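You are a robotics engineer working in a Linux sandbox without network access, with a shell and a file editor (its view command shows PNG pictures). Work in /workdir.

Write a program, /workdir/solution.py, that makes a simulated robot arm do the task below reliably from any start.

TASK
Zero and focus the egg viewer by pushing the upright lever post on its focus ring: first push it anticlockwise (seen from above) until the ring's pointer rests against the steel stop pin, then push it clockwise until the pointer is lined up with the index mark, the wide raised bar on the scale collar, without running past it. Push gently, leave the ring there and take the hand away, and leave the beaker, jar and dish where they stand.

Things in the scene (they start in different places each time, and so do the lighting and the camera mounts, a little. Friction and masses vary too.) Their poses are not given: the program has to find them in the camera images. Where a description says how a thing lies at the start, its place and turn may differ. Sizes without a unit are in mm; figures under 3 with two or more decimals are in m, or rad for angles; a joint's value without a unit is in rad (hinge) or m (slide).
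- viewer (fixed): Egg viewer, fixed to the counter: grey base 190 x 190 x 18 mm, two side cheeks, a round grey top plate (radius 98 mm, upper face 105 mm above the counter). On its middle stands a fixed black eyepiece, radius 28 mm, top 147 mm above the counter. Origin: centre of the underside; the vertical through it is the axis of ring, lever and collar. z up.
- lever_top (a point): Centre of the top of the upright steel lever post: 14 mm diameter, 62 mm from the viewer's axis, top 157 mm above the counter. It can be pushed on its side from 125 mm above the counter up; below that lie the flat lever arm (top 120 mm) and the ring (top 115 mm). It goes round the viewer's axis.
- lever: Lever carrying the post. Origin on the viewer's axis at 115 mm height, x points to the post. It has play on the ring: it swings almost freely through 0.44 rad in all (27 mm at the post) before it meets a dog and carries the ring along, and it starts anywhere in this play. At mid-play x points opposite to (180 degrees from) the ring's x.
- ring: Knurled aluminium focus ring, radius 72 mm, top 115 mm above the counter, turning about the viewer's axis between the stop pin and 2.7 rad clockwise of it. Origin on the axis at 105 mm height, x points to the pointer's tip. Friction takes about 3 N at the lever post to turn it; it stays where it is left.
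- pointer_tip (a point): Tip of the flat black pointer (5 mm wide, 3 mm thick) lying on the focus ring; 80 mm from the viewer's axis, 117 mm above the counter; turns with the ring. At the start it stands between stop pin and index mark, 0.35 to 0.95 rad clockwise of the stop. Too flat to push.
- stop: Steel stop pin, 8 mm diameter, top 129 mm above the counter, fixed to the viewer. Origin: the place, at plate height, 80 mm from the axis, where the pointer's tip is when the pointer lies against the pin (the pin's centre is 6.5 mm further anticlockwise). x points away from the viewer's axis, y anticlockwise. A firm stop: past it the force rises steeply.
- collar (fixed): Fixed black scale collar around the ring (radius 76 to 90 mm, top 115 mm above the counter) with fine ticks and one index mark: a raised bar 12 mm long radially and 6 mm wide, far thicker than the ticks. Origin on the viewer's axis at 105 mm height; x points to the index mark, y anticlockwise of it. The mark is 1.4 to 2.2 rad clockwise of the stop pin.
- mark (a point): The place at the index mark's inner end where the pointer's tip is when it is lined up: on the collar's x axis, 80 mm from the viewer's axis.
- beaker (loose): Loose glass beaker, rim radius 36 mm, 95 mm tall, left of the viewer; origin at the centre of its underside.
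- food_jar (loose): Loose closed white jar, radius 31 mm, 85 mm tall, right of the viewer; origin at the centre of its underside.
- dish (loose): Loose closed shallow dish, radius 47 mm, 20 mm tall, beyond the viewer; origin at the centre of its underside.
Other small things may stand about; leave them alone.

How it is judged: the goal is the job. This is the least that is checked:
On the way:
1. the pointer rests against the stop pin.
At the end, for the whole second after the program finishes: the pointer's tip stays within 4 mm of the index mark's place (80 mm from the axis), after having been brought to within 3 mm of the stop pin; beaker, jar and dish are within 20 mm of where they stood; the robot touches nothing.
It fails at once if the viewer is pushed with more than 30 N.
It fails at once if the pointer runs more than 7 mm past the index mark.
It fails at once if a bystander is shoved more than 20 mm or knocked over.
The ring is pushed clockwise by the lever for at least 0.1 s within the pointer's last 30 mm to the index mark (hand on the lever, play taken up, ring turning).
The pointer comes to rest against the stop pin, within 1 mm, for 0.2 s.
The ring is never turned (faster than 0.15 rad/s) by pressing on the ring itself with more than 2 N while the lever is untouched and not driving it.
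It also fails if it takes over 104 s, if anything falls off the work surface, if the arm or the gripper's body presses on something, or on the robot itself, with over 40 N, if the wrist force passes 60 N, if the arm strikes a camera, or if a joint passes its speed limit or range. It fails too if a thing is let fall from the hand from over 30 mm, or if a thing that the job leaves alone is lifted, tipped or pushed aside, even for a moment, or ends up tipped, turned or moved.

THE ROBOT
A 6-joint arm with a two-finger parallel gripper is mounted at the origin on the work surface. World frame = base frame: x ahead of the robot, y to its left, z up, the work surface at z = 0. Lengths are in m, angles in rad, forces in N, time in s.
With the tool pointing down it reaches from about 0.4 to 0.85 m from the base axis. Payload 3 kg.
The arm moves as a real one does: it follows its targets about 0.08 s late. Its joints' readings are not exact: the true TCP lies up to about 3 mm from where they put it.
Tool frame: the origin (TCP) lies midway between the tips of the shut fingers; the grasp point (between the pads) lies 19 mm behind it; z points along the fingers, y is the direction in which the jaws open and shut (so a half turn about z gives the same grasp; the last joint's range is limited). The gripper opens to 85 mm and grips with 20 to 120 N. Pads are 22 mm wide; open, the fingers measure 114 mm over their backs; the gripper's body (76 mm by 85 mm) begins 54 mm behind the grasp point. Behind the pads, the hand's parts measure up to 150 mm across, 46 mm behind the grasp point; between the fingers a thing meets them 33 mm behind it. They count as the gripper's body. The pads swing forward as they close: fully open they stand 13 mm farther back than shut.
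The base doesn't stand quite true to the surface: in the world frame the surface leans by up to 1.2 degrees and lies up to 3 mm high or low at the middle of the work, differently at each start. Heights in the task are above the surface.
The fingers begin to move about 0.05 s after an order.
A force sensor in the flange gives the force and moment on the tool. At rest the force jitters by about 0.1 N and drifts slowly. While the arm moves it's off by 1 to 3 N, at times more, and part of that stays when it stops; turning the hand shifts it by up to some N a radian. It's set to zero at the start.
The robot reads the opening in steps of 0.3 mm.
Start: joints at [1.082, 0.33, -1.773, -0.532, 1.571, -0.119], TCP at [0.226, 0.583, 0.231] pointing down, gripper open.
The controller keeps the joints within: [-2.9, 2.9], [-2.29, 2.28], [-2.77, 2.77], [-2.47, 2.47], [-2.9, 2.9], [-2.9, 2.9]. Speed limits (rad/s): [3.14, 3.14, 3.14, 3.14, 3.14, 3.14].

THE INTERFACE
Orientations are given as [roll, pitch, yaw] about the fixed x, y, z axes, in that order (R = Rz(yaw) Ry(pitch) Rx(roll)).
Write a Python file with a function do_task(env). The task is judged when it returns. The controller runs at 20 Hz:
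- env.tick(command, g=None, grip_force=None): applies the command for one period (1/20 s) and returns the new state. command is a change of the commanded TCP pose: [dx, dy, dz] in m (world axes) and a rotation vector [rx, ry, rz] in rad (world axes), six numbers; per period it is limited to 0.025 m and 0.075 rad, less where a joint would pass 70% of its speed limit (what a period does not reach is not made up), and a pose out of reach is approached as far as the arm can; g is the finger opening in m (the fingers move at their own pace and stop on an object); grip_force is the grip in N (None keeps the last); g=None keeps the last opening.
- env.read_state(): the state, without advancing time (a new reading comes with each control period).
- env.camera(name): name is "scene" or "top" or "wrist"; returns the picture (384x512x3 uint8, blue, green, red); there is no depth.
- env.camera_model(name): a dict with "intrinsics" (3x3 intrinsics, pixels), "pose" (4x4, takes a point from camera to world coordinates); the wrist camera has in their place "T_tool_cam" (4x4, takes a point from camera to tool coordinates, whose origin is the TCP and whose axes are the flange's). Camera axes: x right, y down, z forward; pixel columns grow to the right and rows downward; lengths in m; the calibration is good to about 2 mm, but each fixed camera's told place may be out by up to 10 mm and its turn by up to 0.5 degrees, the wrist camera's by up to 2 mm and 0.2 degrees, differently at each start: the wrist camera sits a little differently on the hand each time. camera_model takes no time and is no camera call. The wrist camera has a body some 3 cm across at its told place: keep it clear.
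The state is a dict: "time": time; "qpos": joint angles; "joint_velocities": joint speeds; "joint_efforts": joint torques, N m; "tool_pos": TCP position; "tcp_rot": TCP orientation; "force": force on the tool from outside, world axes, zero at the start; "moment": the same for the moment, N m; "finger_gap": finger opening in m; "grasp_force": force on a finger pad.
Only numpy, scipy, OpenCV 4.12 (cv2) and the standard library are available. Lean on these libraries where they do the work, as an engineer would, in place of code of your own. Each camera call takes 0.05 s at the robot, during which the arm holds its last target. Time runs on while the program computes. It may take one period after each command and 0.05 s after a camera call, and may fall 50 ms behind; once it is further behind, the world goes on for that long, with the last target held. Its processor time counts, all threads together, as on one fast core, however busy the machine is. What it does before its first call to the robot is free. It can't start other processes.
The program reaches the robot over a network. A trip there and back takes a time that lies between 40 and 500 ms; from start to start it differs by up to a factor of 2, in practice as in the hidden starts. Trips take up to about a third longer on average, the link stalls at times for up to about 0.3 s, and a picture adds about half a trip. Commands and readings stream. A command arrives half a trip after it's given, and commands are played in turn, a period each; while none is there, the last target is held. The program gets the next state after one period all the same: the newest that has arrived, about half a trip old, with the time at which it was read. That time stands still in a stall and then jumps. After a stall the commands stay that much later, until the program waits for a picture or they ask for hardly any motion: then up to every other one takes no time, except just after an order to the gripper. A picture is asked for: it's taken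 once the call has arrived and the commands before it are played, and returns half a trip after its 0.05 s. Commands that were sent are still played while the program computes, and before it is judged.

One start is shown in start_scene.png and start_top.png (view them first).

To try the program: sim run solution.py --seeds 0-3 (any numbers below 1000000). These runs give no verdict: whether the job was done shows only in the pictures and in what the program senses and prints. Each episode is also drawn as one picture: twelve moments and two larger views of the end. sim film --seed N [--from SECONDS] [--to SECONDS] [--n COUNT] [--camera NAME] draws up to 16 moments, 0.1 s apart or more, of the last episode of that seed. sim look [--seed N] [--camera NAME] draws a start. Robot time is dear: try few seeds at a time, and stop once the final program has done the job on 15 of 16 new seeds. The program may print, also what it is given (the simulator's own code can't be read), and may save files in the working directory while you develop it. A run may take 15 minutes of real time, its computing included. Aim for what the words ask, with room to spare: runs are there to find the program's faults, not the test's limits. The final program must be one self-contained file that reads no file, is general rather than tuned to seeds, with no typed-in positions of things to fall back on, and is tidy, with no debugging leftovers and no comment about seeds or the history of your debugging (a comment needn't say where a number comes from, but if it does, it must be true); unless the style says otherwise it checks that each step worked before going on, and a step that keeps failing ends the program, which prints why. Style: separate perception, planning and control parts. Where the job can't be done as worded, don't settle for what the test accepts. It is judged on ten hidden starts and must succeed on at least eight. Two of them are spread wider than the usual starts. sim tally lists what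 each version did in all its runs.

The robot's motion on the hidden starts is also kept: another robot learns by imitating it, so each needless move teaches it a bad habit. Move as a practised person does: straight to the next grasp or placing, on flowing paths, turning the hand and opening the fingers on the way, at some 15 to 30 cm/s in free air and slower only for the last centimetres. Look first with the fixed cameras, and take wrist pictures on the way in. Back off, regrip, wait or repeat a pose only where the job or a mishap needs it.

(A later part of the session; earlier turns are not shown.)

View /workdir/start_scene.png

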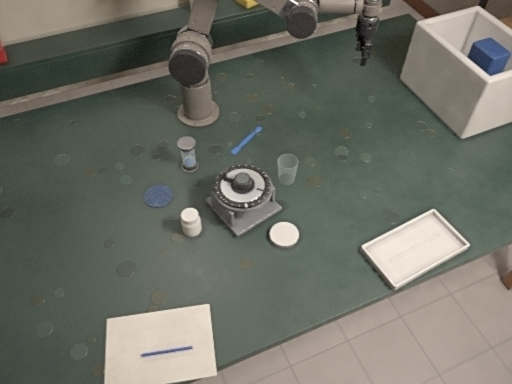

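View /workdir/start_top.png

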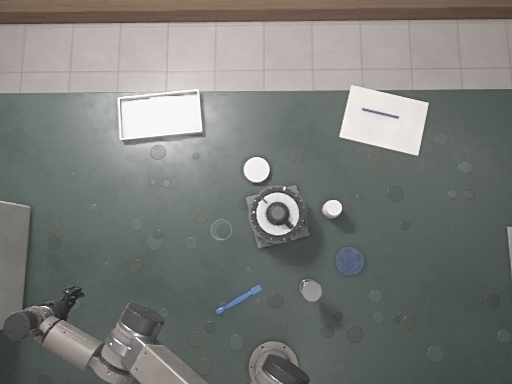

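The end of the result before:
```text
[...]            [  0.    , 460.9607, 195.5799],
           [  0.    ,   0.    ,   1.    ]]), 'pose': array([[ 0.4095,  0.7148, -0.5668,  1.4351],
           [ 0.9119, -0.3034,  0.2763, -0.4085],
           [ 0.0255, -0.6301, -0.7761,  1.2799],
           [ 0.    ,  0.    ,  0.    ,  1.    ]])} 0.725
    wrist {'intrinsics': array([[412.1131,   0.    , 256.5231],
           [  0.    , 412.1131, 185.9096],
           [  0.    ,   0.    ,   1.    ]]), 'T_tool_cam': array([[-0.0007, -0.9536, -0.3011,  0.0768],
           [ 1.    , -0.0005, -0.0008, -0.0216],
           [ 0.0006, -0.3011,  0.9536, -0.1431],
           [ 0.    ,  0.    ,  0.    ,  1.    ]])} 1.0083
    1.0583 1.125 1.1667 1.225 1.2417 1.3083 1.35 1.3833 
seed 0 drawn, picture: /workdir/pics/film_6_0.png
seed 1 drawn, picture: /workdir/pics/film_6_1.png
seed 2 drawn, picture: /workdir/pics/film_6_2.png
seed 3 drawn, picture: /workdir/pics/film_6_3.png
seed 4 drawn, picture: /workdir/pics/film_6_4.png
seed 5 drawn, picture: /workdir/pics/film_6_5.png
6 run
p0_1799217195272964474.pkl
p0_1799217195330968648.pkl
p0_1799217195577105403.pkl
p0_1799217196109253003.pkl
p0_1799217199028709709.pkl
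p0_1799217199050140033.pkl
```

```bash
cd /workdir; cat > probe1.py <<'E'
import numpy as np, cv2, pickle, time
from scipy.spatial.transform import Rotation as Rot
from scipy.ndimage import gaussian_filter1d, uniform_filter1d
def project(K,T,P):
    p=(P-T[:3,3])@T[:3,:3]; return (p[...,:2]/p[...,2:])*[K[0,0],K[1,1]]+K[:2,2]
def sample(g,K,T,P):
    uv=project(K,T,P).astype(np.float32); return cv2.remap(g,uv[...,0],uv[...,1],cv2.INTER_LINEAR,borderMode=cv2.BORDER_REPLICATE)
def coarse(img,m):
    K,T=m['intrinsics'],m['pose']; g=cv2.cvtColor(img,cv2.COLOR_BGR2GRAY).astype(np.float32)
    s=.0025; xs=np.arange(.2,.98,s); ys=np.arange(-.55,.55,s)
    X,Y=np.meshgrid(xs,ys,indexing='ij'); im=sample(g,K,T,np.dstack([X,Y,np.full_like(X,.115)]))
    n=36; r=np.hypot(*np.mgrid[-n:n+1,-n:n+1])*s
    t=((r>.04)&(r<.072)).astype(np.float32)
    sc=cv2.matchTemplate(im,t,cv2.TM_CCOEFF_NORMED); i,j=np.unravel_index(sc.argmax(),sc.shape)
    c=np.array([xs[i+n],ys[j+n],.115])
    a=np.arange(360)*np.pi/180; R,A=np.meshgrid(np.linspace(.046,.062,8),a)
    pol=sample(g,K,T,c+np.dstack([R*np.cos(A),R*np.sin(A),0*R+.004])).mean(1)
    return c,a[uniform_filter1d(pol,15,mode='wrap').argmin()],sc.max()
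def do_task(env):
    np.set_printoptions(precision=4,suppress=True)
    log=[];pics=[]
    c,lam,sc=coarse(env.camera('top'),env.camera_model('top')); print(c,lam,sc)
    s=env.read_state(); cur=[s['tool_pos'].copy(),Rot.from_euler('xyz',s['tcp_rot'])]
    def go(p,yaw,T,g=None):
        R1=Rot.from_euler('xyz',[np.pi,0,yaw]); dp=p-cur[0]; dr=(R1*cur[1].inv()).as_rotvec()
        u=np.linspace(0,1,int(T*20)+1); u=u**3*(10-15*u+6*u*u)
        for d in list(np.diff(u))+[0,0]:
            log.append(env.tick(np.r_[dp*d,dr*d],g=g))
        cur[:]=[p,R1]
    def pic():
        im=env.camera('wrist'); s=env.read_state(); pics.append((im,s)); print(s['time'],s['tool_pos']-cur[0],s['tcp_rot'],s['force'],s['finger_gap'])
    u=np.array([np.cos(lam),np.sin(lam),0])
    go(c+[0,0,.165]+.005*u,lam-np.pi,3.5,.03); pic()
    go(c+[0,0,.06]+.062*u,lam-np.pi,1.5); pic()
    pickle.dump(dict(c=c,lam=lam,pics=pics,log=log,m=env.camera_model('wrist')),open('/workdir/data/p1_%d.pkl'%time.time_ns(),'wb'))
E
cat > t0.py <<'E'
import glob,pickle,numpy as np,cv2
from probe1 import *
o=[]
for f in sorted(glob.glob('data/p0*')):
    d=pickle.load(open(f,'rb')); row=[]
    for n in['top','scene']:
        r=coarse(*d[n]);print(n,r,end=' ')
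        uv=project(d[n][1]['intrinsics'],d[n][1]['pose'],r[0]).astype(int)
        row.append(cv2.resize(d[n][0][uv[1]-40:uv[1]+40,uv[0]-40:uv[0]+40],None,fx=4,fy=4,interpolation=cv2.INTER_CUBIC))
    o.append(np.vstack(row));print()
cv2.imwrite('z.png',np.hstack(o))
E
python3 t0.py
```

View /workdir/z.png

```text
top (array([ 0.605 , -0.0275,  0.115 ]), np.float64(3.752457891787808), np.float32(0.8737286)) scene (array([ 0.5825, -0.02  ,  0.115 ]), np.float64(3.7699111843077517), np.float32(0.81969076)) 
top (array([0.555, 0.07 , 0.115]), np.float64(4.014257279586958), np.float32(0.8668116)) scene (array([0.57 , 0.055, 0.115]), np.float64(4.031710572106902), np.float32(0.74684113)) 
top (array([ 0.6025, -0.0925,  0.115 ]), np.float64(3.455751918948773), np.float32(0.8077917)) scene (array([ 0.5925, -0.085 ,  0.115 ]), np.float64(3.455751918948773), np.float32(0.7368635)) 
top (array([ 0.5  , -0.005,  0.115]), np.float64(3.8746309394274117), np.float32(0.835371)) scene (array([ 0.5075, -0.0025,  0.115 ]), np.float64(3.9269908169872414), np.float32(0.6724398)) 
top (array([0.475, 0.115, 0.115]), np.float64(3.5779249665883754), np.float32(0.84798014)) scene (array([0.4725, 0.11  , 0.115 ]), np.float64(3.6302848441482056), np.float32(0.7656736)) 
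top (array([0.5  , 0.005, 0.115]), np.float64(3.0543261909900763), np.float32(0.8904998)) scene (array([0.49 , 0.005, 0.115]), np.float64(3.0543261909900763), np.float32(0.8440576))
```

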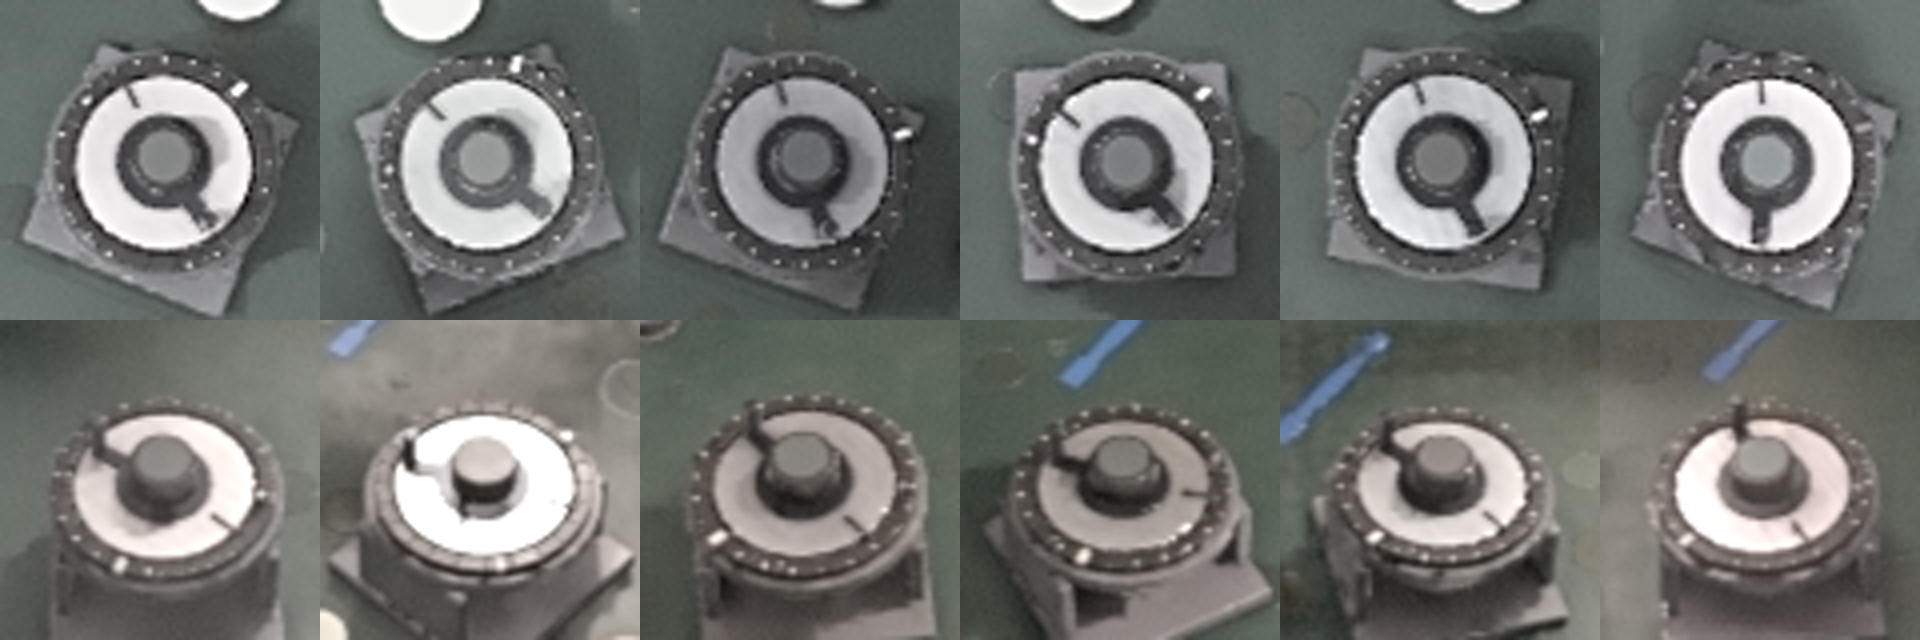

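```bash
cd /workdir; sim run probe1.py --seeds 0-5; python3 -c "
import glob,pickle,numpy as np,cv2
D=[pickle.load(open(f,'rb')) for f in sorted(glob.glob('data/p1*'))]
for k in (0,1): cv2.imwrite('z%d.png'%k,np.vstack([np.hstack([d['pics'][k][0] for d in D[i:i+3]]) for i in (0,3)]))
"
```

View /workdir/z0.png

View /workdir/z1.png

```text
seed 0: ran (7.65 s)
  peaks (forces smoothed over 0.04 s; joint_speed as a share of its limit): {'wrist_N': 2.18, 'joint_speed': 0.25}
  printed:
    [ 0.605  -0.0275  0.115 ] 3.752457891787808 0.8737286
    4.225 [0.0001 0.     0.0006] [ 3.1408 -0.0008  0.6108] [ 3.6354 -1.613  -0.0234] 0.030104000000000002
    6.2417 [0.0002 0.0002 0.0006] [-3.1415 -0.0015  0.6108] [ 3.9413 -1.5383 -0.0745] 0.030104000000000002
seed 1: ran (7.54 s)
  peaks (forces smoothed over 0.04 s; joint_speed as a share of its limit): {'wrist_N': 0.76, 'joint_speed': 0.21}
  printed:
    [0.555 0.07  0.115] 4.014257279586958 0.8668116
    4.175 [ 0.0002 -0.      0.0006] [ 3.1409 -0.0006  0.8725] [-1.623  -0.2276 -0.0148] 0.030104000000000002
    6.15 [0.0003 0.0002 0.0006] [-3.1416 -0.0015  0.8724] [-1.6699 -0.3834  0.244 ] 0.030104000000000002
seed 2: ran (7.95 s)
  peaks (forces smoothed over 0.04 s; joint_speed as a share of its limit): {'wrist_N': 1.17, 'joint_speed': 0.28}
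  printed:
    [ 0.6025 -0.0925  0.115 ] 3.455751918948773 0.8077917
    4.3583 [0.0001 0.0001 0.0006] [ 3.1409 -0.0011  0.3142] [-1.199  -1.1627  0.2879] 0.030104000000000002
    6.525 [0.0002 0.0003 0.0007] [-3.1414 -0.0017  0.3142] [-0.8925 -1.619   0.0449] 0.030104000000000002
seed 3: ran (7.85 s)
  peaks (forces smoothed over 0.04 s; joint_speed as a share of its limit): {'wrist_N': 0.84, 'joint_speed': 0.25}
  printed:
    [ 0.5   -0.005  0.115] 3.8746309394274117 0.835371
    4.4 [-0.0001  0.0001  0.0006] [ 3.1409 -0.0006  0.7332] [ 0.1235 -0.4338 -0.0232] 0.030104000000000002
    6.4083 [0.0001 0.0003 0.0006] [ 3.1416 -0.0015  0.7332] [ 0.7133 -0.3778  0.0575] 0.030104000000000002
seed 4: ran (7.86 s)
  peaks (forces smoothed over 0.04 s; joint_speed as a share of its limit): {'wrist_N': 0.93, 'joint_speed': 0.24}
  printed:
    [0.5   0.005 0.115] 3.0543261909900763 0.8904998
    4.45 [0.0002 0.0002 0.0006] [ 3.1415 -0.0012 -0.0875] [0.2635 4.9515 0.0401] 0.030104000000000002
    6.4583 [0.0003 0.0001 0.0007] [ 3.1415 -0.0014 -0.0882] [0.3514 4.2981 0.4276] 0.030104000000000002
seed 5: ran (7.67 s)
  peaks (forces smoothed over 0.04 s; joint_speed as a share of its limit): {'wrist_N': 0.86, 'joint_speed': 0.19}
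  printed:
    [0.475 0.115 0.115] 3.5779249665883754 0.84798014
    4.3417 [0.0002 0.0001 0.0006] [ 3.1412 -0.0011  0.4361] [ 2.3522 -0.0887  0.2656] 0.030104000000000002
    6.2917 [0.0003 0.0001 0.0007] [ 3.1411 -0.0012  0.4362] [ 2.6747 -0.2878 -0.1518] 0.030104000000000002
seed 0 drawn, picture: /workdir/pics/film_12_0.png
seed 1 drawn, picture: /workdir/pics/film_12_1.png
seed 2 drawn, picture: /workdir/pics/film_12_2.png
seed 3 drawn, picture: /workdir/pics/film_12_3.png
seed 4 drawn, picture: /workdir/pics/film_12_4.png
seed 5 drawn, picture: /workdir/pics/film_12_5.png
6 run
```

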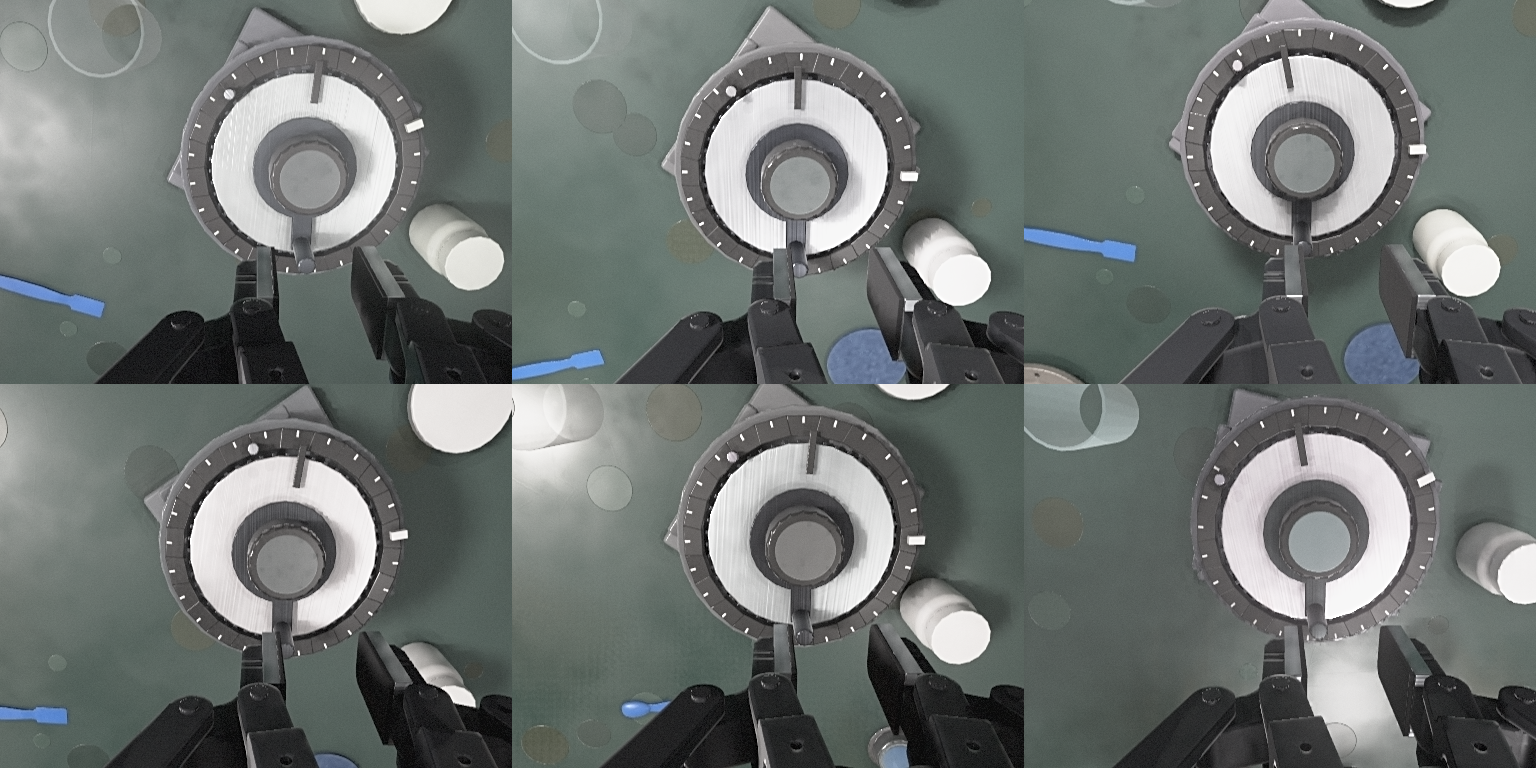

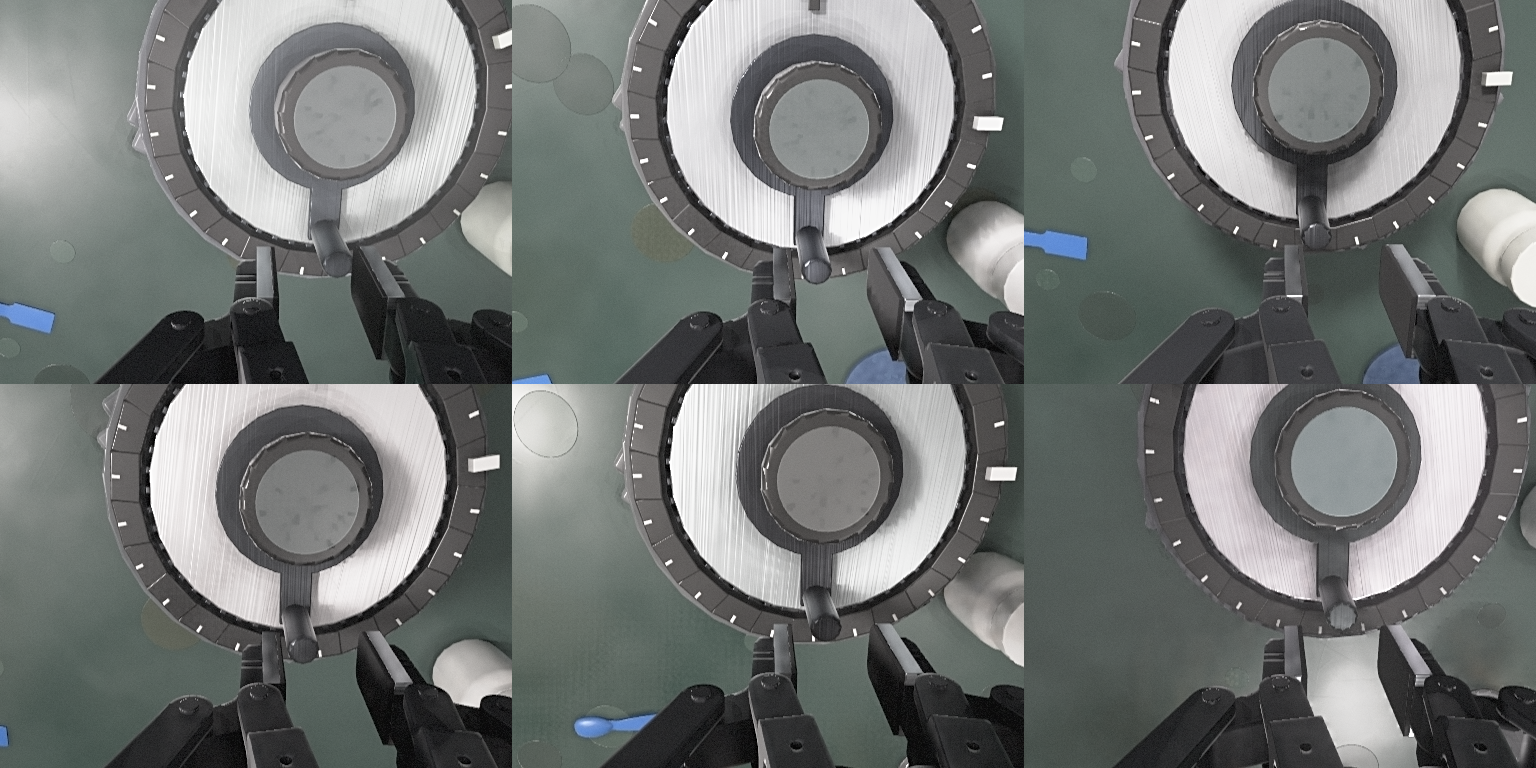

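```bash
cd /workdir; cat > t1.py <<'E'
import glob,pickle,numpy as np,cv2
from probe1 import *
from scipy.optimize import least_squares
np.set_printoptions(precision=4,suppress=True)
def camT(s,m):
    T=np.eye(4);T[:3,:3]=Rot.from_euler('xyz',s['tcp_rot']).as_matrix();T[:3,3]=s['tool_pos'];return T@m['T_tool_cam']
def pol(c,r,a,dz=0):
    R,A=np.meshgrid(r,a);return c+np.dstack([R*np.cos(A),R*np.sin(A),0*R+dz])
def fit(g,K,T,c,R=.072,dz=0,sg=-1,fixz=False,ws=(.02,.006,.003)):
  for w in ws:
    a=np.arange(180)*np.pi/90;r=np.arange(R-w,R+w,.0002)
    P=pol(c,r,a,dz);p=sample(g,K,T,P);d=sg*gaussian_filter1d(p,3,axis=1,order=1)
    i=d.argmax(1);E=P[np.arange(180),i];ok=d.max(1)>.4*np.percentile(d.max(1),80)
    E=E[ok];o=T[:3,3]
    def res(x):
        z=c[2] if fixz else x[2]
        q=o+(E-o)*((z+dz-o[2])/(E[:,2]-o[2]))[:,None];return np.hypot(*(q[:,:2]-x[:2]).T)-R
    s=least_squares(res,c,loss='cauchy',f_scale=w/10);c=s.x
  return c,(abs(s.fun)<.0007).sum(),np.median(abs(s.fun))
o=[];pp=[]
for f in sorted(glob.glob('data/p1*')):
    d=pickle.load(open(f,'rb'));K=d['m']['intrinsics'];row=[];c=d['c']
    for k,(im,s) in enumerate(d['pics']):
        g=cv2.cvtColor(im,6).astype(np.float32);T=camT(s,d['m'])
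        c,n,e=fit(g,K,T,c);print(c,n,round(e*1e3,2),end=' | ')
        print(fit(g,K,T,c,.038,.005,1,ws=(.005,.002))[:2])
        x=np.arange(-.1,.1,.0004);X,Y=np.meshgrid(-x,-x,indexing='ij')
        row.append(sample(g,K,T,c+np.dstack([X,Y,0*X])))
        if k==0: pp.append(sample(g,K,T,pol(c,np.arange(.03,.1,.0004),np.arange(-2,4.3,.004),.003)).T)
    o.append(np.vstack(row))
cv2.imwrite('z0.png',np.hstack(o[:3]));cv2.imwrite('z1.png',np.vstack(pp))
E
python3 t1.py
```

View /workdir/z0.png

View /workdir/z1.png

```text
[0.5587 0.0512 0.1123] 168 0.19 | (array([0.5607, 0.0565, 0.1291]), np.int64(161))
[0.5589 0.0525 0.1125] 128 0.18 | (array([0.5589, 0.0551, 0.1234]), np.int64(166))
[ 0.5871 -0.0972  0.1101] 164 0.2 | (array([ 0.5913, -0.0949,  0.1258]), np.int64(163))
[ 0.5879 -0.0959  0.1105] 132 0.18 | (array([ 0.5889, -0.0948,  0.1207]), np.int64(167))
[ 0.4968 -0.0012  0.1079] 172 0.19 | (array([0.4987, 0.002 , 0.1242]), np.int64(157))
[0.4975 0.0001 0.1087] 117 0.19 | (array([0.497 , 0.0012, 0.1195]), np.int64(140))
[ 0.5951 -0.0326  0.1149] 168 0.19 | (array([ 0.5984, -0.0294,  0.1304]), np.int64(162))
[ 0.5957 -0.0315  0.1153] 127 0.18 | (array([ 0.5965, -0.0302,  0.1254]), np.int64(167))
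[0.4746 0.1116 0.1113] 165 0.19 | (array([0.4777, 0.1141, 0.1268]), np.int64(166))
[0.4752 0.1128 0.1119] 116 0.15 | (array([0.4755, 0.1139, 0.1221]), np.int64(161))
[0.5041 0.     0.1148] 167 0.2 | (array([0.5081, 0.0012, 0.1296]), np.int64(168))
[0.5049 0.0007 0.1149] 112 0.2 | (array([0.5059, 0.0022, 0.1248]), np.int64(133))
[ WARN:0@1.222] global loadsave.cpp:1063 imwrite_ Unsupported depth image for selected encoder is fallbacked to CV_8U.
```

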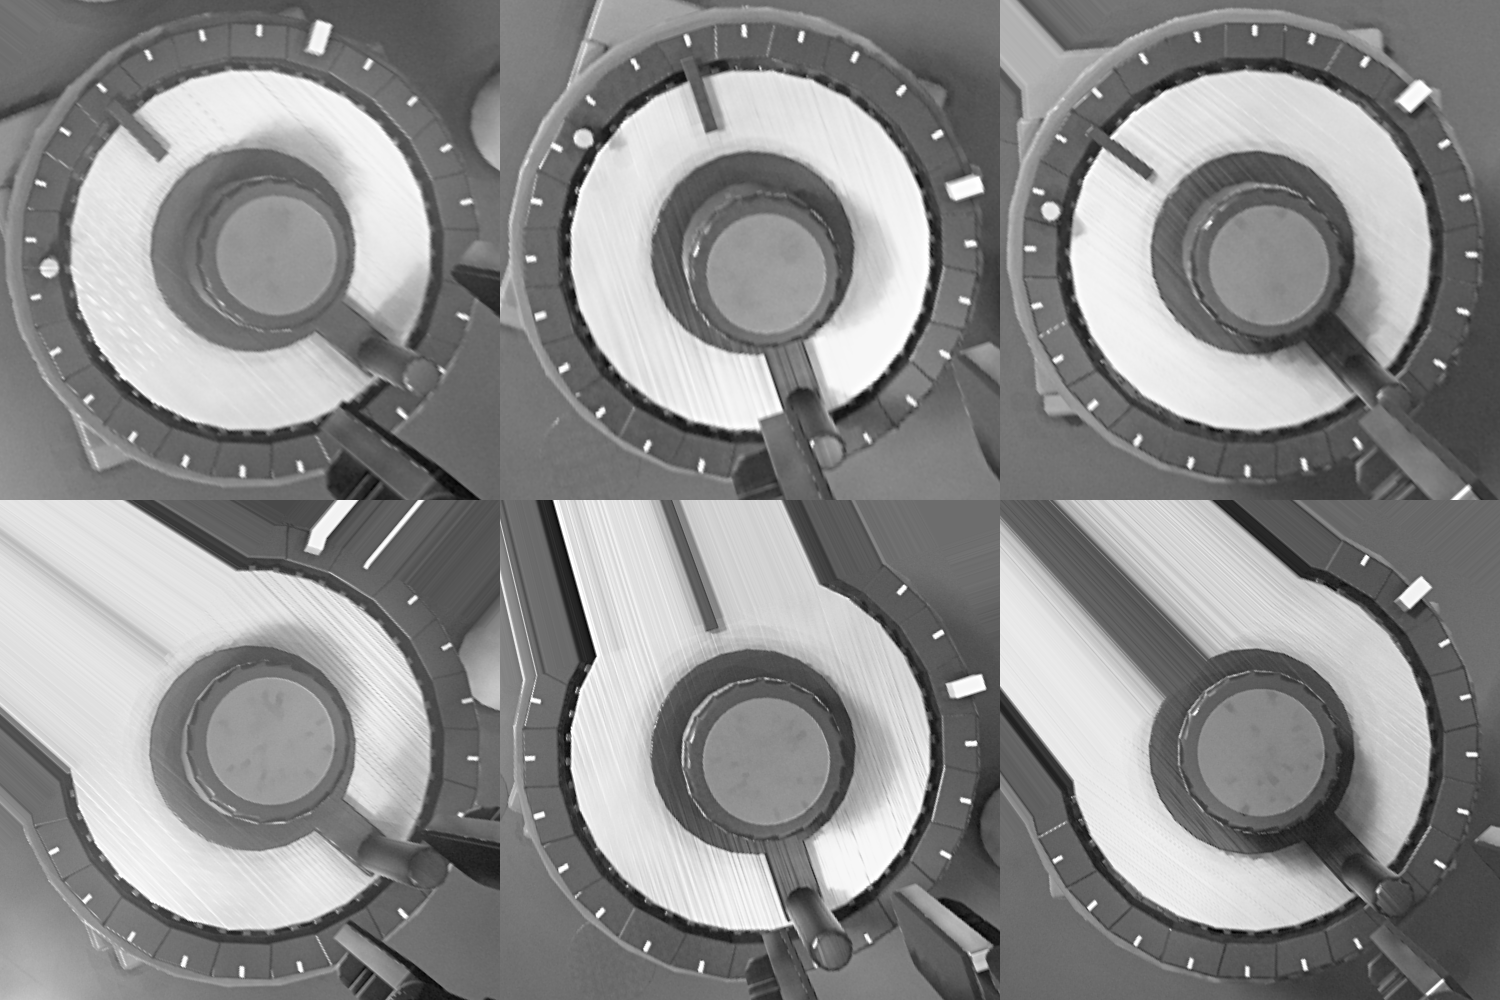

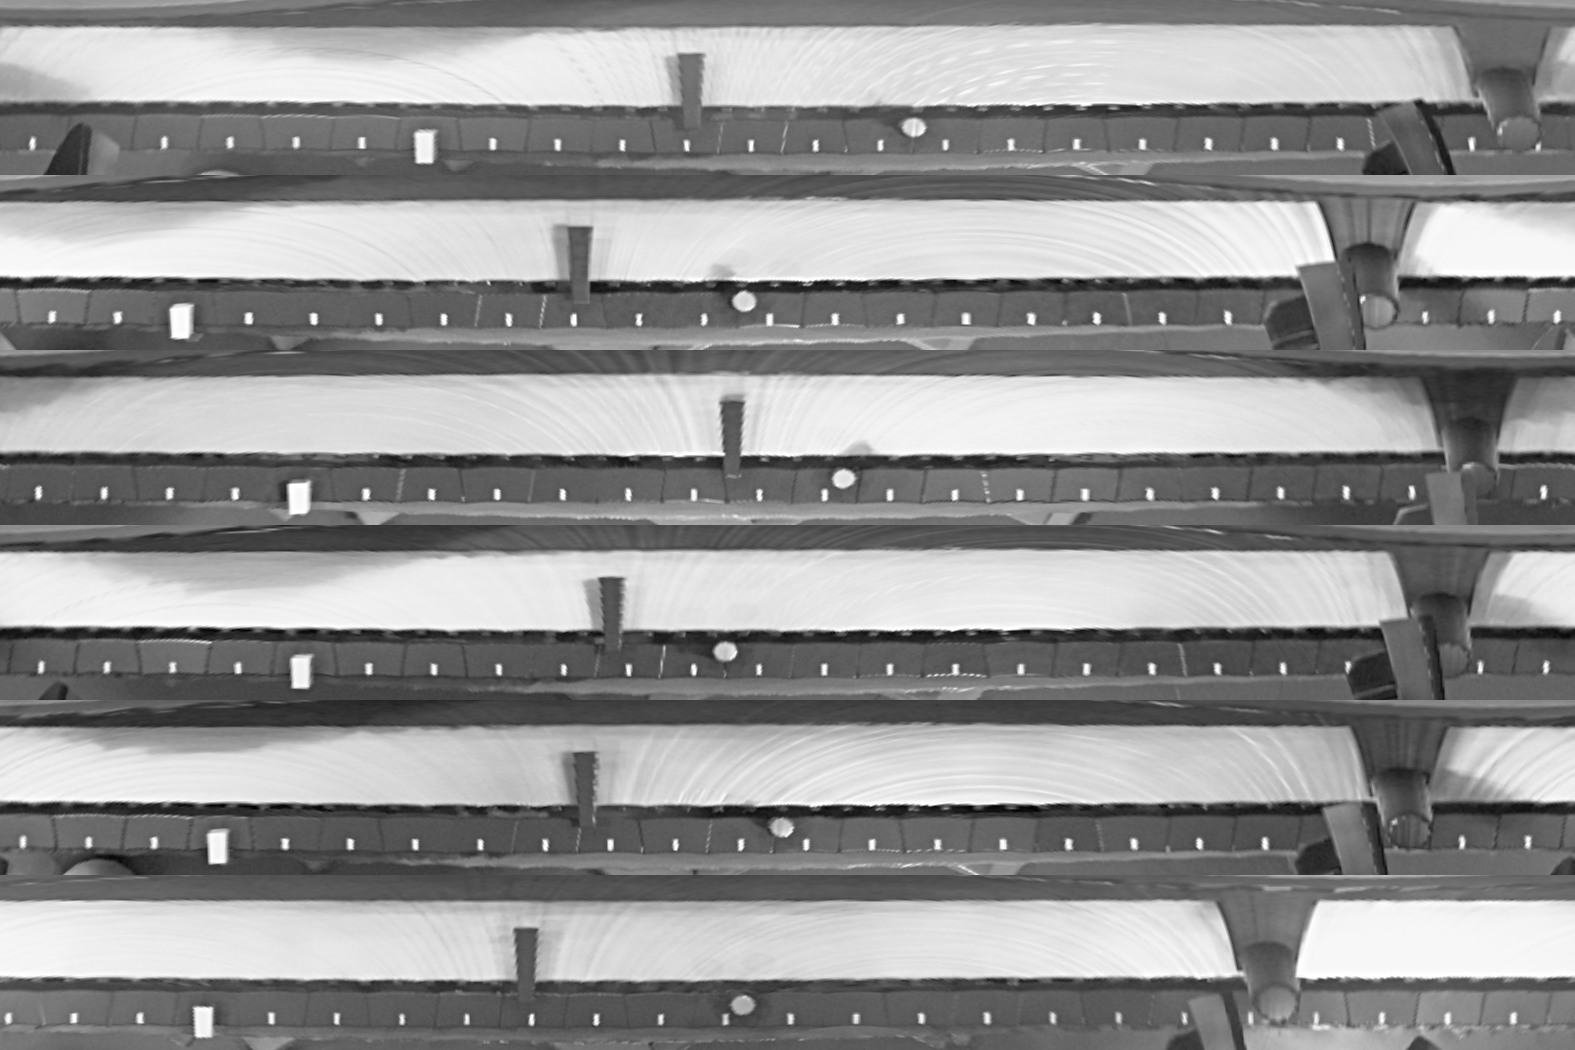

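```bash
cd /workdir; cat > solution.py <<'E'
"""Zero and focus the egg viewer.

The hand comes down with its fingers parted on either side of the lever post and
never grips it: one pad pushes the post anticlockwise until the stop is felt, the
other pushes it clockwise until the pointer reaches the index mark. The wrist
camera cannot see the pointer during the push, so the last millimetres are taken
from the lever's angle and its play; the pointer itself is checked on the way out.

Angles are azimuths about the viewer's axis in the world frame, anticlockwise
positive. A hand pose is [x, y, z, yaw] with the tool pointing down.
"""
from collections import namedtuple

import cv2
import numpy as np
from scipy.ndimage import convolve1d, gaussian_filter1d
from scipy.optimize import least_squares
from scipy.spatial.transform import Rotation

# The viewer. Heights named *_DZ are above the ring's top face.
RING_HEIGHT = 0.115
RING_RADIUS = 0.072
HUB_RADIUS = 0.040
POST_ORBIT = 0.062
POST_RADIUS = 0.007
TIP_ORBIT = 0.080
PIN_RADIUS = 0.004
PIN_DZ = 0.014
PIN_LEAD = 0.0065 / TIP_ORBIT       # pin's centre ahead of the pointer resting on it
HALF_PLAY = 0.22
POINTER_TO_STOP = (0.35, 0.95)
MARK_TO_STOP = (1.4, 2.2)
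RANGE_MARGIN = 0.2                  # searches go this far outside the two ranges

Bar = namedtuple("Bar", "inner outer width dz sign")    # sign: +1 bright, -1 dark
LEVER = Bar(0.043, 0.052, 0.016, 0.003, -1)
POINTER = Bar(0.055, 0.069, 0.005, 0.002, -1)
MARK = Bar(0.083, 0.090, 0.006, 0.003, +1)

# The hand.
PERIOD = 0.05
FINGER_GAP = 0.030
PAD_LEAD = np.arcsin((FINGER_GAP / 2 - POST_RADIUS) / POST_ORBIT)   # hand ahead of a pushed post
WRIST_RANGE = 2.8
LOOK_ORBIT, LOOK_DZ = 0.012, 0.165
CLEAR_DZ = 0.067
PUSH_DZ = 0.022
TRAVEL_SPEED, NEAR_SPEED, ENTRY_SPEED = 0.27, 0.20, 0.08
PUSH_SPEED, FINE_SPEED, CREEP_SPEED = 0.06, 0.015, 0.005
BLEND_TICKS = 9

# The pushes.
STOP_SHORT = 0.006 / POST_ORBIT     # feel for the stop from this far before it ...
STOP_REACH = 0.008 / POST_ORBIT     # ... to this far after it
MARK_SHORT = 0.006 / POST_ORBIT     # measure the lever this far before its goal
CREEP_LEAD = 0.0012                 # most the command may lead the reported hand while feeling
STOP_FORCE = 4.0                    # rise over the turning force that means the stop
CRASH_FORCE = 16.0
STOP_TOLERANCE = 0.002 / TIP_ORBIT
MARK_TOLERANCE = 0.0025 / TIP_ORBIT
ATTEMPTS = 3


class StepFailed(Exception):
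    """A step of the job did not work."""


def wrap(angle, near=0.0):
    """The angle plus the whole turns that bring it closest to near."""
    return near + (angle - near + np.pi) % (2 * np.pi) - np.pi


def azimuth(point, centre):
    return np.arctan2(point[1] - centre[1], point[0] - centre[0])


def about(centre, angle, radial, tangential=0.0, dz=0.0):
    """World points given in a frame on the viewer's axis turned by angle; arrays broadcast."""
    cos, sin = np.cos(angle), np.sin(angle)
    parts = np.broadcast_arrays(radial * cos - tangential * sin, radial * sin + tangential * cos, dz)
    return centre + np.stack(parts, axis=-1)


# ---------------------------------------------------------------- perception

Dial = namedtuple("Dial", "centre lever pointer mark")


class View:
    """A picture with its camera, read at world points."""

    def __init__(self, image, intrinsics, pose):
        self.grey = cv2.cvtColor(image, cv2.COLOR_BGR2GRAY).astype(np.float32)
        self.intrinsics = np.asarray(intrinsics)
        self.pose = np.asarray(pose)
        self.origin = self.pose[:3, 3]

    def sample(self, points):
        """Brightness at an array of world points; NaN outside the picture."""
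        rays = (points - self.origin) @ self.pose[:3, :3] @ self.intrinsics.T
        pixels = (rays[..., :2] / rays[..., 2:]).astype(np.float32)
        pixels = pixels.reshape(len(points), -1, 2)
        values = cv2.remap(self.grey, pixels, None, cv2.INTER_LINEAR, borderValue=np.nan)
        return values.reshape(points.shape[:-1])


def spot_viewer(view):
    """Match score, ring centre and lever angle, roughly, from a fixed camera."""
    cell = 0.003
    xs, ys = np.arange(0.2, 1.0, cell), np.arange(-0.55, 0.55, cell)
    plane = about(np.zeros(3), 0.0, xs[:, None], ys[None, :], RING_HEIGHT)
    half = round(0.09 / cell)
    radius = cell * np.hypot(*np.mgrid[-half:half + 1, -half:half + 1])
    template = ((radius > HUB_RADIUS) & (radius < RING_RADIUS)).astype(np.float32)
    scores = cv2.matchTemplate(np.nan_to_num(view.sample(plane)), template, cv2.TM_CCOEFF_NORMED)
    row, col = np.unravel_index(scores.argmax(), scores.shape)
    centre = plane[row + half, col + half]
    return scores[row, col], centre, bar_direction(view, centre, LEVER, 0.0, 2 * np.pi)[0]


def locate_viewer(views):
    """Rough ring centre and lever angle from the fixed cameras that agree with the best one."""
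    spots = sorted((spot_viewer(view) for view in views), key=lambda spot: -spot[0])
    score, centre, lever = spots[0]
    if score < 0.5:
        raise StepFailed("the fixed cameras do not show the viewer")
    agreeing = [other for _, other, _ in spots if np.linalg.norm(other - centre) < 0.045]
    return np.mean(agreeing, axis=0), lever


def fit_ring(view, guess, windows=(0.02, 0.006, 0.003)):
    """Centre of the ring's top face, from its bright rim; the rim's size gives the height."""
    centre = guess
    angles = np.linspace(0, 2 * np.pi, 180, endpoint=False)
    for window in windows:
        radii = RING_RADIUS + np.arange(-window, window, 0.0002)
        points = about(centre, angles[:, None], radii[None, :])
        fall = np.nan_to_num(-gaussian_filter1d(view.sample(points), 3, axis=1, order=1))
        strength = fall.max(axis=1)
        rim = points[np.arange(len(angles)), fall.argmax(axis=1)]
        rays = rim[strength > 0.4 * np.percentile(strength, 85)] - view.origin
        if len(rays) < 40:
            raise StepFailed("the wrist camera does not show the ring")

        def misfit(c):
            hits = view.origin + rays * (c[2] - view.origin[2]) / rays[:, 2:]
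            return np.linalg.norm(hits - c, axis=1) - RING_RADIUS

        fit = least_squares(misfit, centre, loss="cauchy", f_scale=window / 10)
        centre = fit.x
    if np.sum(np.abs(fit.fun) < 0.0007) < 55 or abs(centre[2] - RING_HEIGHT) > 0.02:
        raise StepFailed("the ring's rim does not fit a circle at the viewer's height")
    return centre


def bar_direction(view, centre, bar, low, high):
    """Angle in [low, high] where a radial bar stands out most from both its sides, and by how much."""
    angles = np.arange(low, high, 0.008)
    radii = np.linspace(bar.inner, bar.outer, 6)[None, :, None]
    lanes = bar.width * np.array([-0.85, 0.85, -0.3, 0.0, 0.3])
    values = view.sample(about(centre, angles[:, None, None], radii, lanes, bar.dz))
    values = bar.sign * values.mean(axis=1)
    contrast = np.nan_to_num(values[:, 2:].min(axis=1) - values[:, :2].max(axis=1))
    best = gaussian_filter1d(contrast, 2).argmax()
    return angles[best], contrast[best]


def find_bar(view, centre, bar, low, high, name):
    """Angle of a radial bar, midway between its two edges."""
    angle, contrast = bar_direction(view, centre, bar, low, high)
    if contrast < 12:
        raise StepFailed(f"the wrist camera does not show the {name}")
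    radii = np.linspace(bar.inner, bar.outer, 16)
    across = np.arange(-bar.width, bar.width, 0.00005)
    in_edge = np.abs(np.abs(across) - bar.width / 2) < 0.35 * bar.width
    for _ in range(2):
        profile = view.sample(about(centre, angle, radii[:, None], across, bar.dz)).mean(axis=0)
        slope = np.nan_to_num(bar.sign * gaussian_filter1d(profile, 8, order=1))
        first = across[np.argmax(slope * (in_edge & (across < 0)))]
        second = across[np.argmin(slope * (in_edge & (across > 0)))]
        angle += (first + second) / 2 / radii.mean()
    if abs(second - first - bar.width) > 0.002 + 0.1 * bar.width:
        raise StepFailed(f"what was taken for the {name} has the wrong width")
    return angle


def find_lever(view, centre, expected, spread):
    return find_bar(view, centre, LEVER, expected - spread, expected + spread, "lever")


def read_dial(view, centre_guess, lever_guess):
    """The ring's centre and the angles of lever, pointer and mark, from above the viewer."""
    centre = fit_ring(view, centre_guess)
    lever = find_lever(view, centre, lever_guess, np.pi)
    spread = HALF_PLAY + RANGE_MARGIN
    pointer = find_bar(view, centre, POINTER, lever - np.pi - spread, lever - np.pi + spread, "pointer")
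    mark = find_bar(view, centre, MARK, pointer - MARK_TO_STOP[1], pointer + RANGE_MARGIN, "index mark")
    return Dial(centre, lever, pointer, mark)


def find_stop(view, dial):
    """Least and greatest angle at which the pointer may meet the pin; equal if the pin is seen."""
    low = max(dial.pointer + POINTER_TO_STOP[0], dial.mark + MARK_TO_STOP[0]) - RANGE_MARGIN
    high = min(dial.pointer + POINTER_TO_STOP[1], dial.mark + MARK_TO_STOP[1]) + RANGE_MARGIN
    if high <= low:
        raise StepFailed("pointer and index mark leave no place for the stop pin")
    angles = np.arange(low, high, 0.003)
    spokes = np.linspace(0, 2 * np.pi, 24, endpoint=False)
    radii = PIN_RADIUS * np.array([0.4, 0.75, 1.3])[:, None]
    values = view.sample(about(dial.centre, angles[:, None, None] + PIN_LEAD,
                               TIP_ORBIT + radii * np.cos(spokes), radii * np.sin(spokes), PIN_DZ))
    step = np.nan_to_num(np.minimum(values[:, 0], values[:, 1]) - values[:, 2])
    contrast = gaussian_filter1d(np.sort(step, axis=1)[:, 3:15].mean(axis=1), 2)
    best = contrast.argmax()
    rival = contrast[np.abs(angles - angles[best]) > 0.08].max(initial=0.0)
    if contrast[best] < 8 + 2 * rival:
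        return low, high
    return angles[best], angles[best]


# ------------------------------------------------------------------ planning

def hand_pose(centre, angle, orbit=POST_ORBIT, dz=PUSH_DZ):
    """The hand at an azimuth, with its jaws across the lever and its camera towards the axis."""
    return np.append(about(centre, angle, orbit, dz=dz), angle - np.pi)


def look_pose(centre, lever):
    return hand_pose(centre, lever, LOOK_ORBIT, LOOK_DZ)


def lever_at(pointer, direction):
    """Lever angle when it has pushed the pointer to an angle (+1 anticlockwise, -1 clockwise)."""
    return pointer + np.pi + direction * HALF_PLAY


def check_wrist_range(centre, hand_angles):
    if np.abs(np.array(hand_angles) - np.pi - azimuth(centre, np.zeros(3))).max() > WRIST_RANGE:
        raise StepFailed("the viewer is turned so that the wrist cannot follow the lever")


class Route:
    """Lines and arcs, each with its own speed, blended into one pose per control period."""

    def __init__(self, start):
        self.poses = [start]
        self.times = [0.0]

    def line(self, pose, speed):
        change = pose - self.poses[-1]
        self.times.append(self.times[-1] + max(np.linalg.norm(change[:3]) / speed, abs(change[3]) / 1.2))
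        self.poses.append(pose)
        return self

    def arc(self, centre, angle, speed):
        """Along the post's orbit to a hand azimuth."""
        start = self.poses[-1][3] + np.pi
        for step in np.linspace(start, angle, int(abs(angle - start) / 0.02) + 2)[1:]:
            self.line(hand_pose(centre, step), speed)
        return self

    def enter(self, centre, lever):
        """Down to where the post stands between the fingers."""
        self.line(hand_pose(centre, lever, dz=CLEAR_DZ), NEAR_SPEED)
        return self.line(hand_pose(centre, lever), ENTRY_SPEED)

    def leave(self, centre):
        """Off the post after a clockwise push, and up to where the whole dial is seen."""
        angle = self.poses[-1][3] + np.pi + PAD_LEAD / 2
        self.arc(centre, angle, PUSH_SPEED / 2)
        self.line(hand_pose(centre, angle, dz=CLEAR_DZ), 2 * ENTRY_SPEED)
        return self.line(look_pose(centre, angle), NEAR_SPEED)

    def ticks(self):
        half = BLEND_TICKS // 2
        clock = PERIOD * np.arange(1 - half, np.ceil(self.times[-1] / PERIOD) + half + 1)
        poses = np.column_stack([np.interp(clock, self.times, axis) for axis in np.transpose(self.poses)])
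        weights = np.hanning(BLEND_TICKS + 2)[1:-1]
        return convolve1d(poses, weights / weights.sum(), axis=0, mode="nearest")


# ------------------------------------------------------------------- control

class Arm:
    """Streams hand poses to the robot and watches the force."""

    def __init__(self, env):
        self.env = env
        self.state = env.read_state()
        self.rotation = Rotation.from_euler("xyz", self.state["tcp_rot"])
        self.pose = np.append(self.state["tool_pos"], self.state["tcp_rot"][2])

    @property
    def angle(self):
        """The commanded hand's azimuth about the viewer."""
        return self.pose[3] + np.pi

    def route(self):
        return Route(self.pose)

    def step(self, pose):
        rotation = Rotation.from_euler("xyz", [np.pi, 0.0, pose[3]])
        command = np.append(pose[:3] - self.pose[:3], (rotation * self.rotation.inv()).as_rotvec())
        self.state = self.env.tick(command, g=FINGER_GAP)
        self.pose, self.rotation = pose, rotation

    def hold(self, ticks):
        for _ in range(ticks):
            self.step(self.pose)

    def follow(self, route):
        """Run a route; on a hard contact go back to where the hand was before it, and give up."""
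        rest_force = np.array(self.state["force"])
        sent = [self.pose]
        for pose in route.ticks():
            self.step(pose)
            sent.append(pose)
            if np.linalg.norm(self.state["force"] - rest_force) > CRASH_FORCE:
                for earlier in sent[:-20:-1]:
                    self.step(earlier)
                raise StepFailed("the hand met something unexpected")

    def resistance(self):
        """Force on the hand against an anticlockwise push."""
        yaw = self.state["tcp_rot"][2]
        return np.dot(self.state["force"], [-np.sin(yaw), np.cos(yaw), 0.0])

    def lead(self):
        """How far the command is ahead of the last reported hand, along the post's orbit."""
        along = [np.sin(self.pose[3]), -np.cos(self.pose[3]), 0.0]
        return np.dot(self.pose[:3] - self.state["tool_pos"], along)

    def feel_for_stop(self, centre, limit):
        """Creep anticlockwise until the force rises; False if the hand gets to limit first.

        The command never gets far ahead of the reported hand, so a slow link cannot
        drive the pointer hard into the pin.
        """
        forces = []
        waited = 0
        while self.angle < limit:
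            forces.append(self.resistance())
            if forces[-1] > np.median(forces[-30:]) + STOP_FORCE:
                return True
            if self.lead() < CREEP_LEAD:
                waited = 0
                self.step(hand_pose(centre, self.angle + CREEP_SPEED * PERIOD / POST_ORBIT))
            elif waited * PERIOD > 2.0:
                return True
            else:
                waited += 1
                self.hold(1)
        return False

    def fixed_view(self, name):
        model = self.env.camera_model(name)
        return View(self.env.camera(name), model["intrinsics"], model["pose"])

    def wrist_view(self):
        self.hold(2)
        image = self.env.camera("wrist")
        self.state = self.env.read_state()
        tool = np.eye(4)
        tool[:3, :3] = Rotation.from_euler("xyz", self.state["tcp_rot"]).as_matrix()
        tool[:3, 3] = self.state["tool_pos"]
        model = self.env.camera_model("wrist")
        return View(image, model["intrinsics"], tool @ model["T_tool_cam"])


# ------------------------------------------------------------------- the job

def observe(arm, read):
    """Apply read to a wrist picture, and to fresh ones while it fails."""
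    for _ in range(ATTEMPTS - 1):
        try:
            return read(arm.wrist_view())
        except StepFailed as failure:
            print(f"Looking again: {failure}.")
    return read(arm.wrist_view())


def measure_lever(arm, centre):
    """The lever's angle while the post stands between the fingers."""
    def read(view):
        return find_lever(view, fit_ring(view, centre, (0.006, 0.003)), arm.angle, 0.35)
    return observe(arm, read)


def survey(arm):
    """Find the viewer, fly over it, and read the dial and the stop's place."""
    centre, lever = locate_viewer([arm.fixed_view("top"), arm.fixed_view("scene")])
    lever = wrap(lever, azimuth(centre, np.zeros(3)) + np.pi)
    check_wrist_range(centre, [lever])
    arm.follow(arm.route().line(look_pose(centre, lever), TRAVEL_SPEED))

    def read(view):
        dial = read_dial(view, centre, lever)
        return dial, find_stop(view, dial)
    return observe(arm, read)


def push_to_stop(arm, dial, stop_range):
    """Turn the ring anticlockwise until the pointer rests against the pin."""
    earliest, latest = (lever_at(stop, +1) for stop in stop_range)
    route = arm.route().enter(dial.centre, dial.lever)
    arm.follow(route.arc(dial.centre, earliest + PAD_LEAD - STOP_SHORT, PUSH_SPEED))
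    for _ in range(ATTEMPTS):
        if not arm.feel_for_stop(dial.centre, latest + PAD_LEAD + STOP_REACH):
            raise StepFailed("no stop was felt where the pin stands")
        arm.hold(3)
        short = earliest - measure_lever(arm, dial.centre)
        if short < STOP_TOLERANCE:
            print(f"Stop felt, {-1000 * TIP_ORBIT * short:+.1f} mm from where it was expected.")
            return
    raise StepFailed("the ring resists before the pointer reaches the pin")


def push_to_mark(arm, centre, route, goal):
    """Carry on from route and push the lever clockwise to goal, measuring it just before."""
    arm.follow(route.arc(centre, goal - PAD_LEAD + MARK_SHORT, PUSH_SPEED))
    remaining = measure_lever(arm, centre) - goal
    if remaining > 3 * MARK_SHORT:
        raise StepFailed("the lever did not follow the hand")
    arm.follow(arm.route().arc(centre, arm.angle - max(remaining, 0.0), FINE_SPEED))


def focus(arm, dial):
    """Bring the pointer to the mark, take the hand away and check the result."""
    goal = lever_at(dial.mark, -1)
    route = arm.route()
    for _ in range(ATTEMPTS):
        push_to_mark(arm, dial.centre, route, goal)
        arm.follow(arm.route().leave(dial.centre))
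        dial = observe(arm, lambda view: read_dial(view, dial.centre, goal))
        short = dial.pointer - dial.mark
        print(f"Pointer {1000 * TIP_ORBIT * abs(short):.1f} mm {'short of' if short > 0 else 'past'} the mark.")
        if abs(short) < MARK_TOLERANCE:
            return
        if short < 0:
            raise StepFailed("the pointer ran past the index mark")
        goal -= short
        route = arm.route().enter(dial.centre, dial.lever)
    raise StepFailed("the pointer keeps stopping short of the index mark")


def do_task(env):
    arm = Arm(env)
    try:
        dial, stop_range = survey(arm)
        check_wrist_range(dial.centre, [lever_at(stop_range[1], +1) + PAD_LEAD + STOP_REACH,
                                        lever_at(dial.mark, -1) - PAD_LEAD])
        push_to_stop(arm, dial, stop_range)
        focus(arm, dial)
        print("Done: the viewer is zeroed and focused.")
    except StepFailed as failure:
        print(f"Stopped: {failure}.")
E
cat > t2.py <<'E'
import glob,pickle,time
from solution import *
np.set_printoptions(precision=4,suppress=True)
def wv(im,s,m):
    T=np.eye(4);T[:3,:3]=Rotation.from_euler('xyz',s['tcp_rot']).as_matrix();T[:3,3]=s['tool_pos'];return View(im,m['intrinsics'],T@m['T_tool_cam'])
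if __name__=='__main__':
  for f in sorted(glob.glob('data/p0*')):
    d=pickle.load(open(f,'rb'));t=time.time()
    print([spot_viewer(View(d[n][0],d[n][1]['intrinsics'],d[n][1]['pose'])) for n in('top','scene')],time.time()-t)
  for f in sorted(glob.glob('data/p1*')):
    d=pickle.load(open(f,'rb'));v=wv(*d['pics'][0],d['m']);t=time.time()
    D=read_dial(v,d['c'],d['lam']);st=find_stop(v,D);t=time.time()-t
    v=wv(*d['pics'][1],d['m']);c=fit_ring(v,D.centre,(.006,.003))
    print(D.centre,np.array(D[1:]),np.array(st),'lever2 diff',round(find_lever(v,c,D.lever,.35)-D.lever,4),round(t,3))
E
python3 t2.py
```

```text
[(np.float32(0.87228817), array([ 0.605, -0.028,  0.115]), np.float64(3.744)), (np.float32(0.8049245), array([ 0.581, -0.019,  0.115]), np.float64(3.8080000000000003))] 0.0429530143737793
[(np.float32(0.8546996), array([0.554, 0.068, 0.115]), np.float64(4.008)), (np.float32(0.73796785), array([0.569, 0.056, 0.115]), np.float64(4.064))] 0.03525376319885254
[(np.float32(0.79874176), array([ 0.602, -0.091,  0.115]), np.float64(3.472)), (np.float32(0.7361169), array([ 0.593, -0.085,  0.115]), np.float64(3.44))] 0.033522605895996094
[(np.float32(0.8275464), array([ 0.5  , -0.007,  0.115]), np.float64(3.848)), (np.float32(0.67384297), array([ 0.509, -0.004,  0.115]), np.float64(3.88))] 0.031325340270996094
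[(np.float32(0.85454774), array([0.476, 0.116, 0.115]), np.float64(3.576)), (np.float32(0.7599105), array([0.473, 0.11 , 0.115]), np.float64(3.6))] 0.03184247016906738
[(np.float32(0.89199746), array([0.5  , 0.005, 0.115]), np.float64(3.056)), (np.float32(0.8363718), array([0.491, 0.005, 0.115]), np.float64(0.68))] 0.03335452079772949
[0.5587 0.0512 0.1123] [ 4.0091  0.7608 -0.3044] [1.5588 1.5588] lever2 diff 0.0024 0.031
[ 0.5871 -0.0972  0.1101] [ 3.4661  0.3141 -1.2756] [0.8781 0.8781] lever2 diff 0.0024 0.027
[ 0.4968 -0.0012  0.1079] [ 3.8724  0.926  -0.8057] [1.28 1.28] lever2 diff -0.0047 0.028
Traceback (most recent call last):
  File "/workdir/t2.py", line 12, in <module>
    D=read_dial(v,d['c'],d['lam']);st=find_stop(v,D);t=time.time()-t
  File "/workdir/solution.py", line 194, in read_dial
    lever = find_lever(view, centre, lever_guess, np.pi)
  File "/workdir/solution.py", line 188, in find_lever
    return find_bar(view, centre, LEVER, expected - spread, expected + spread, "lever")
  File "/workdir/solution.py", line 183, in find_bar
    raise StepFailed(f"what was taken for the {name} has the wrong width")
solution.StepFailed: what was taken for the lever has the wrong width
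```

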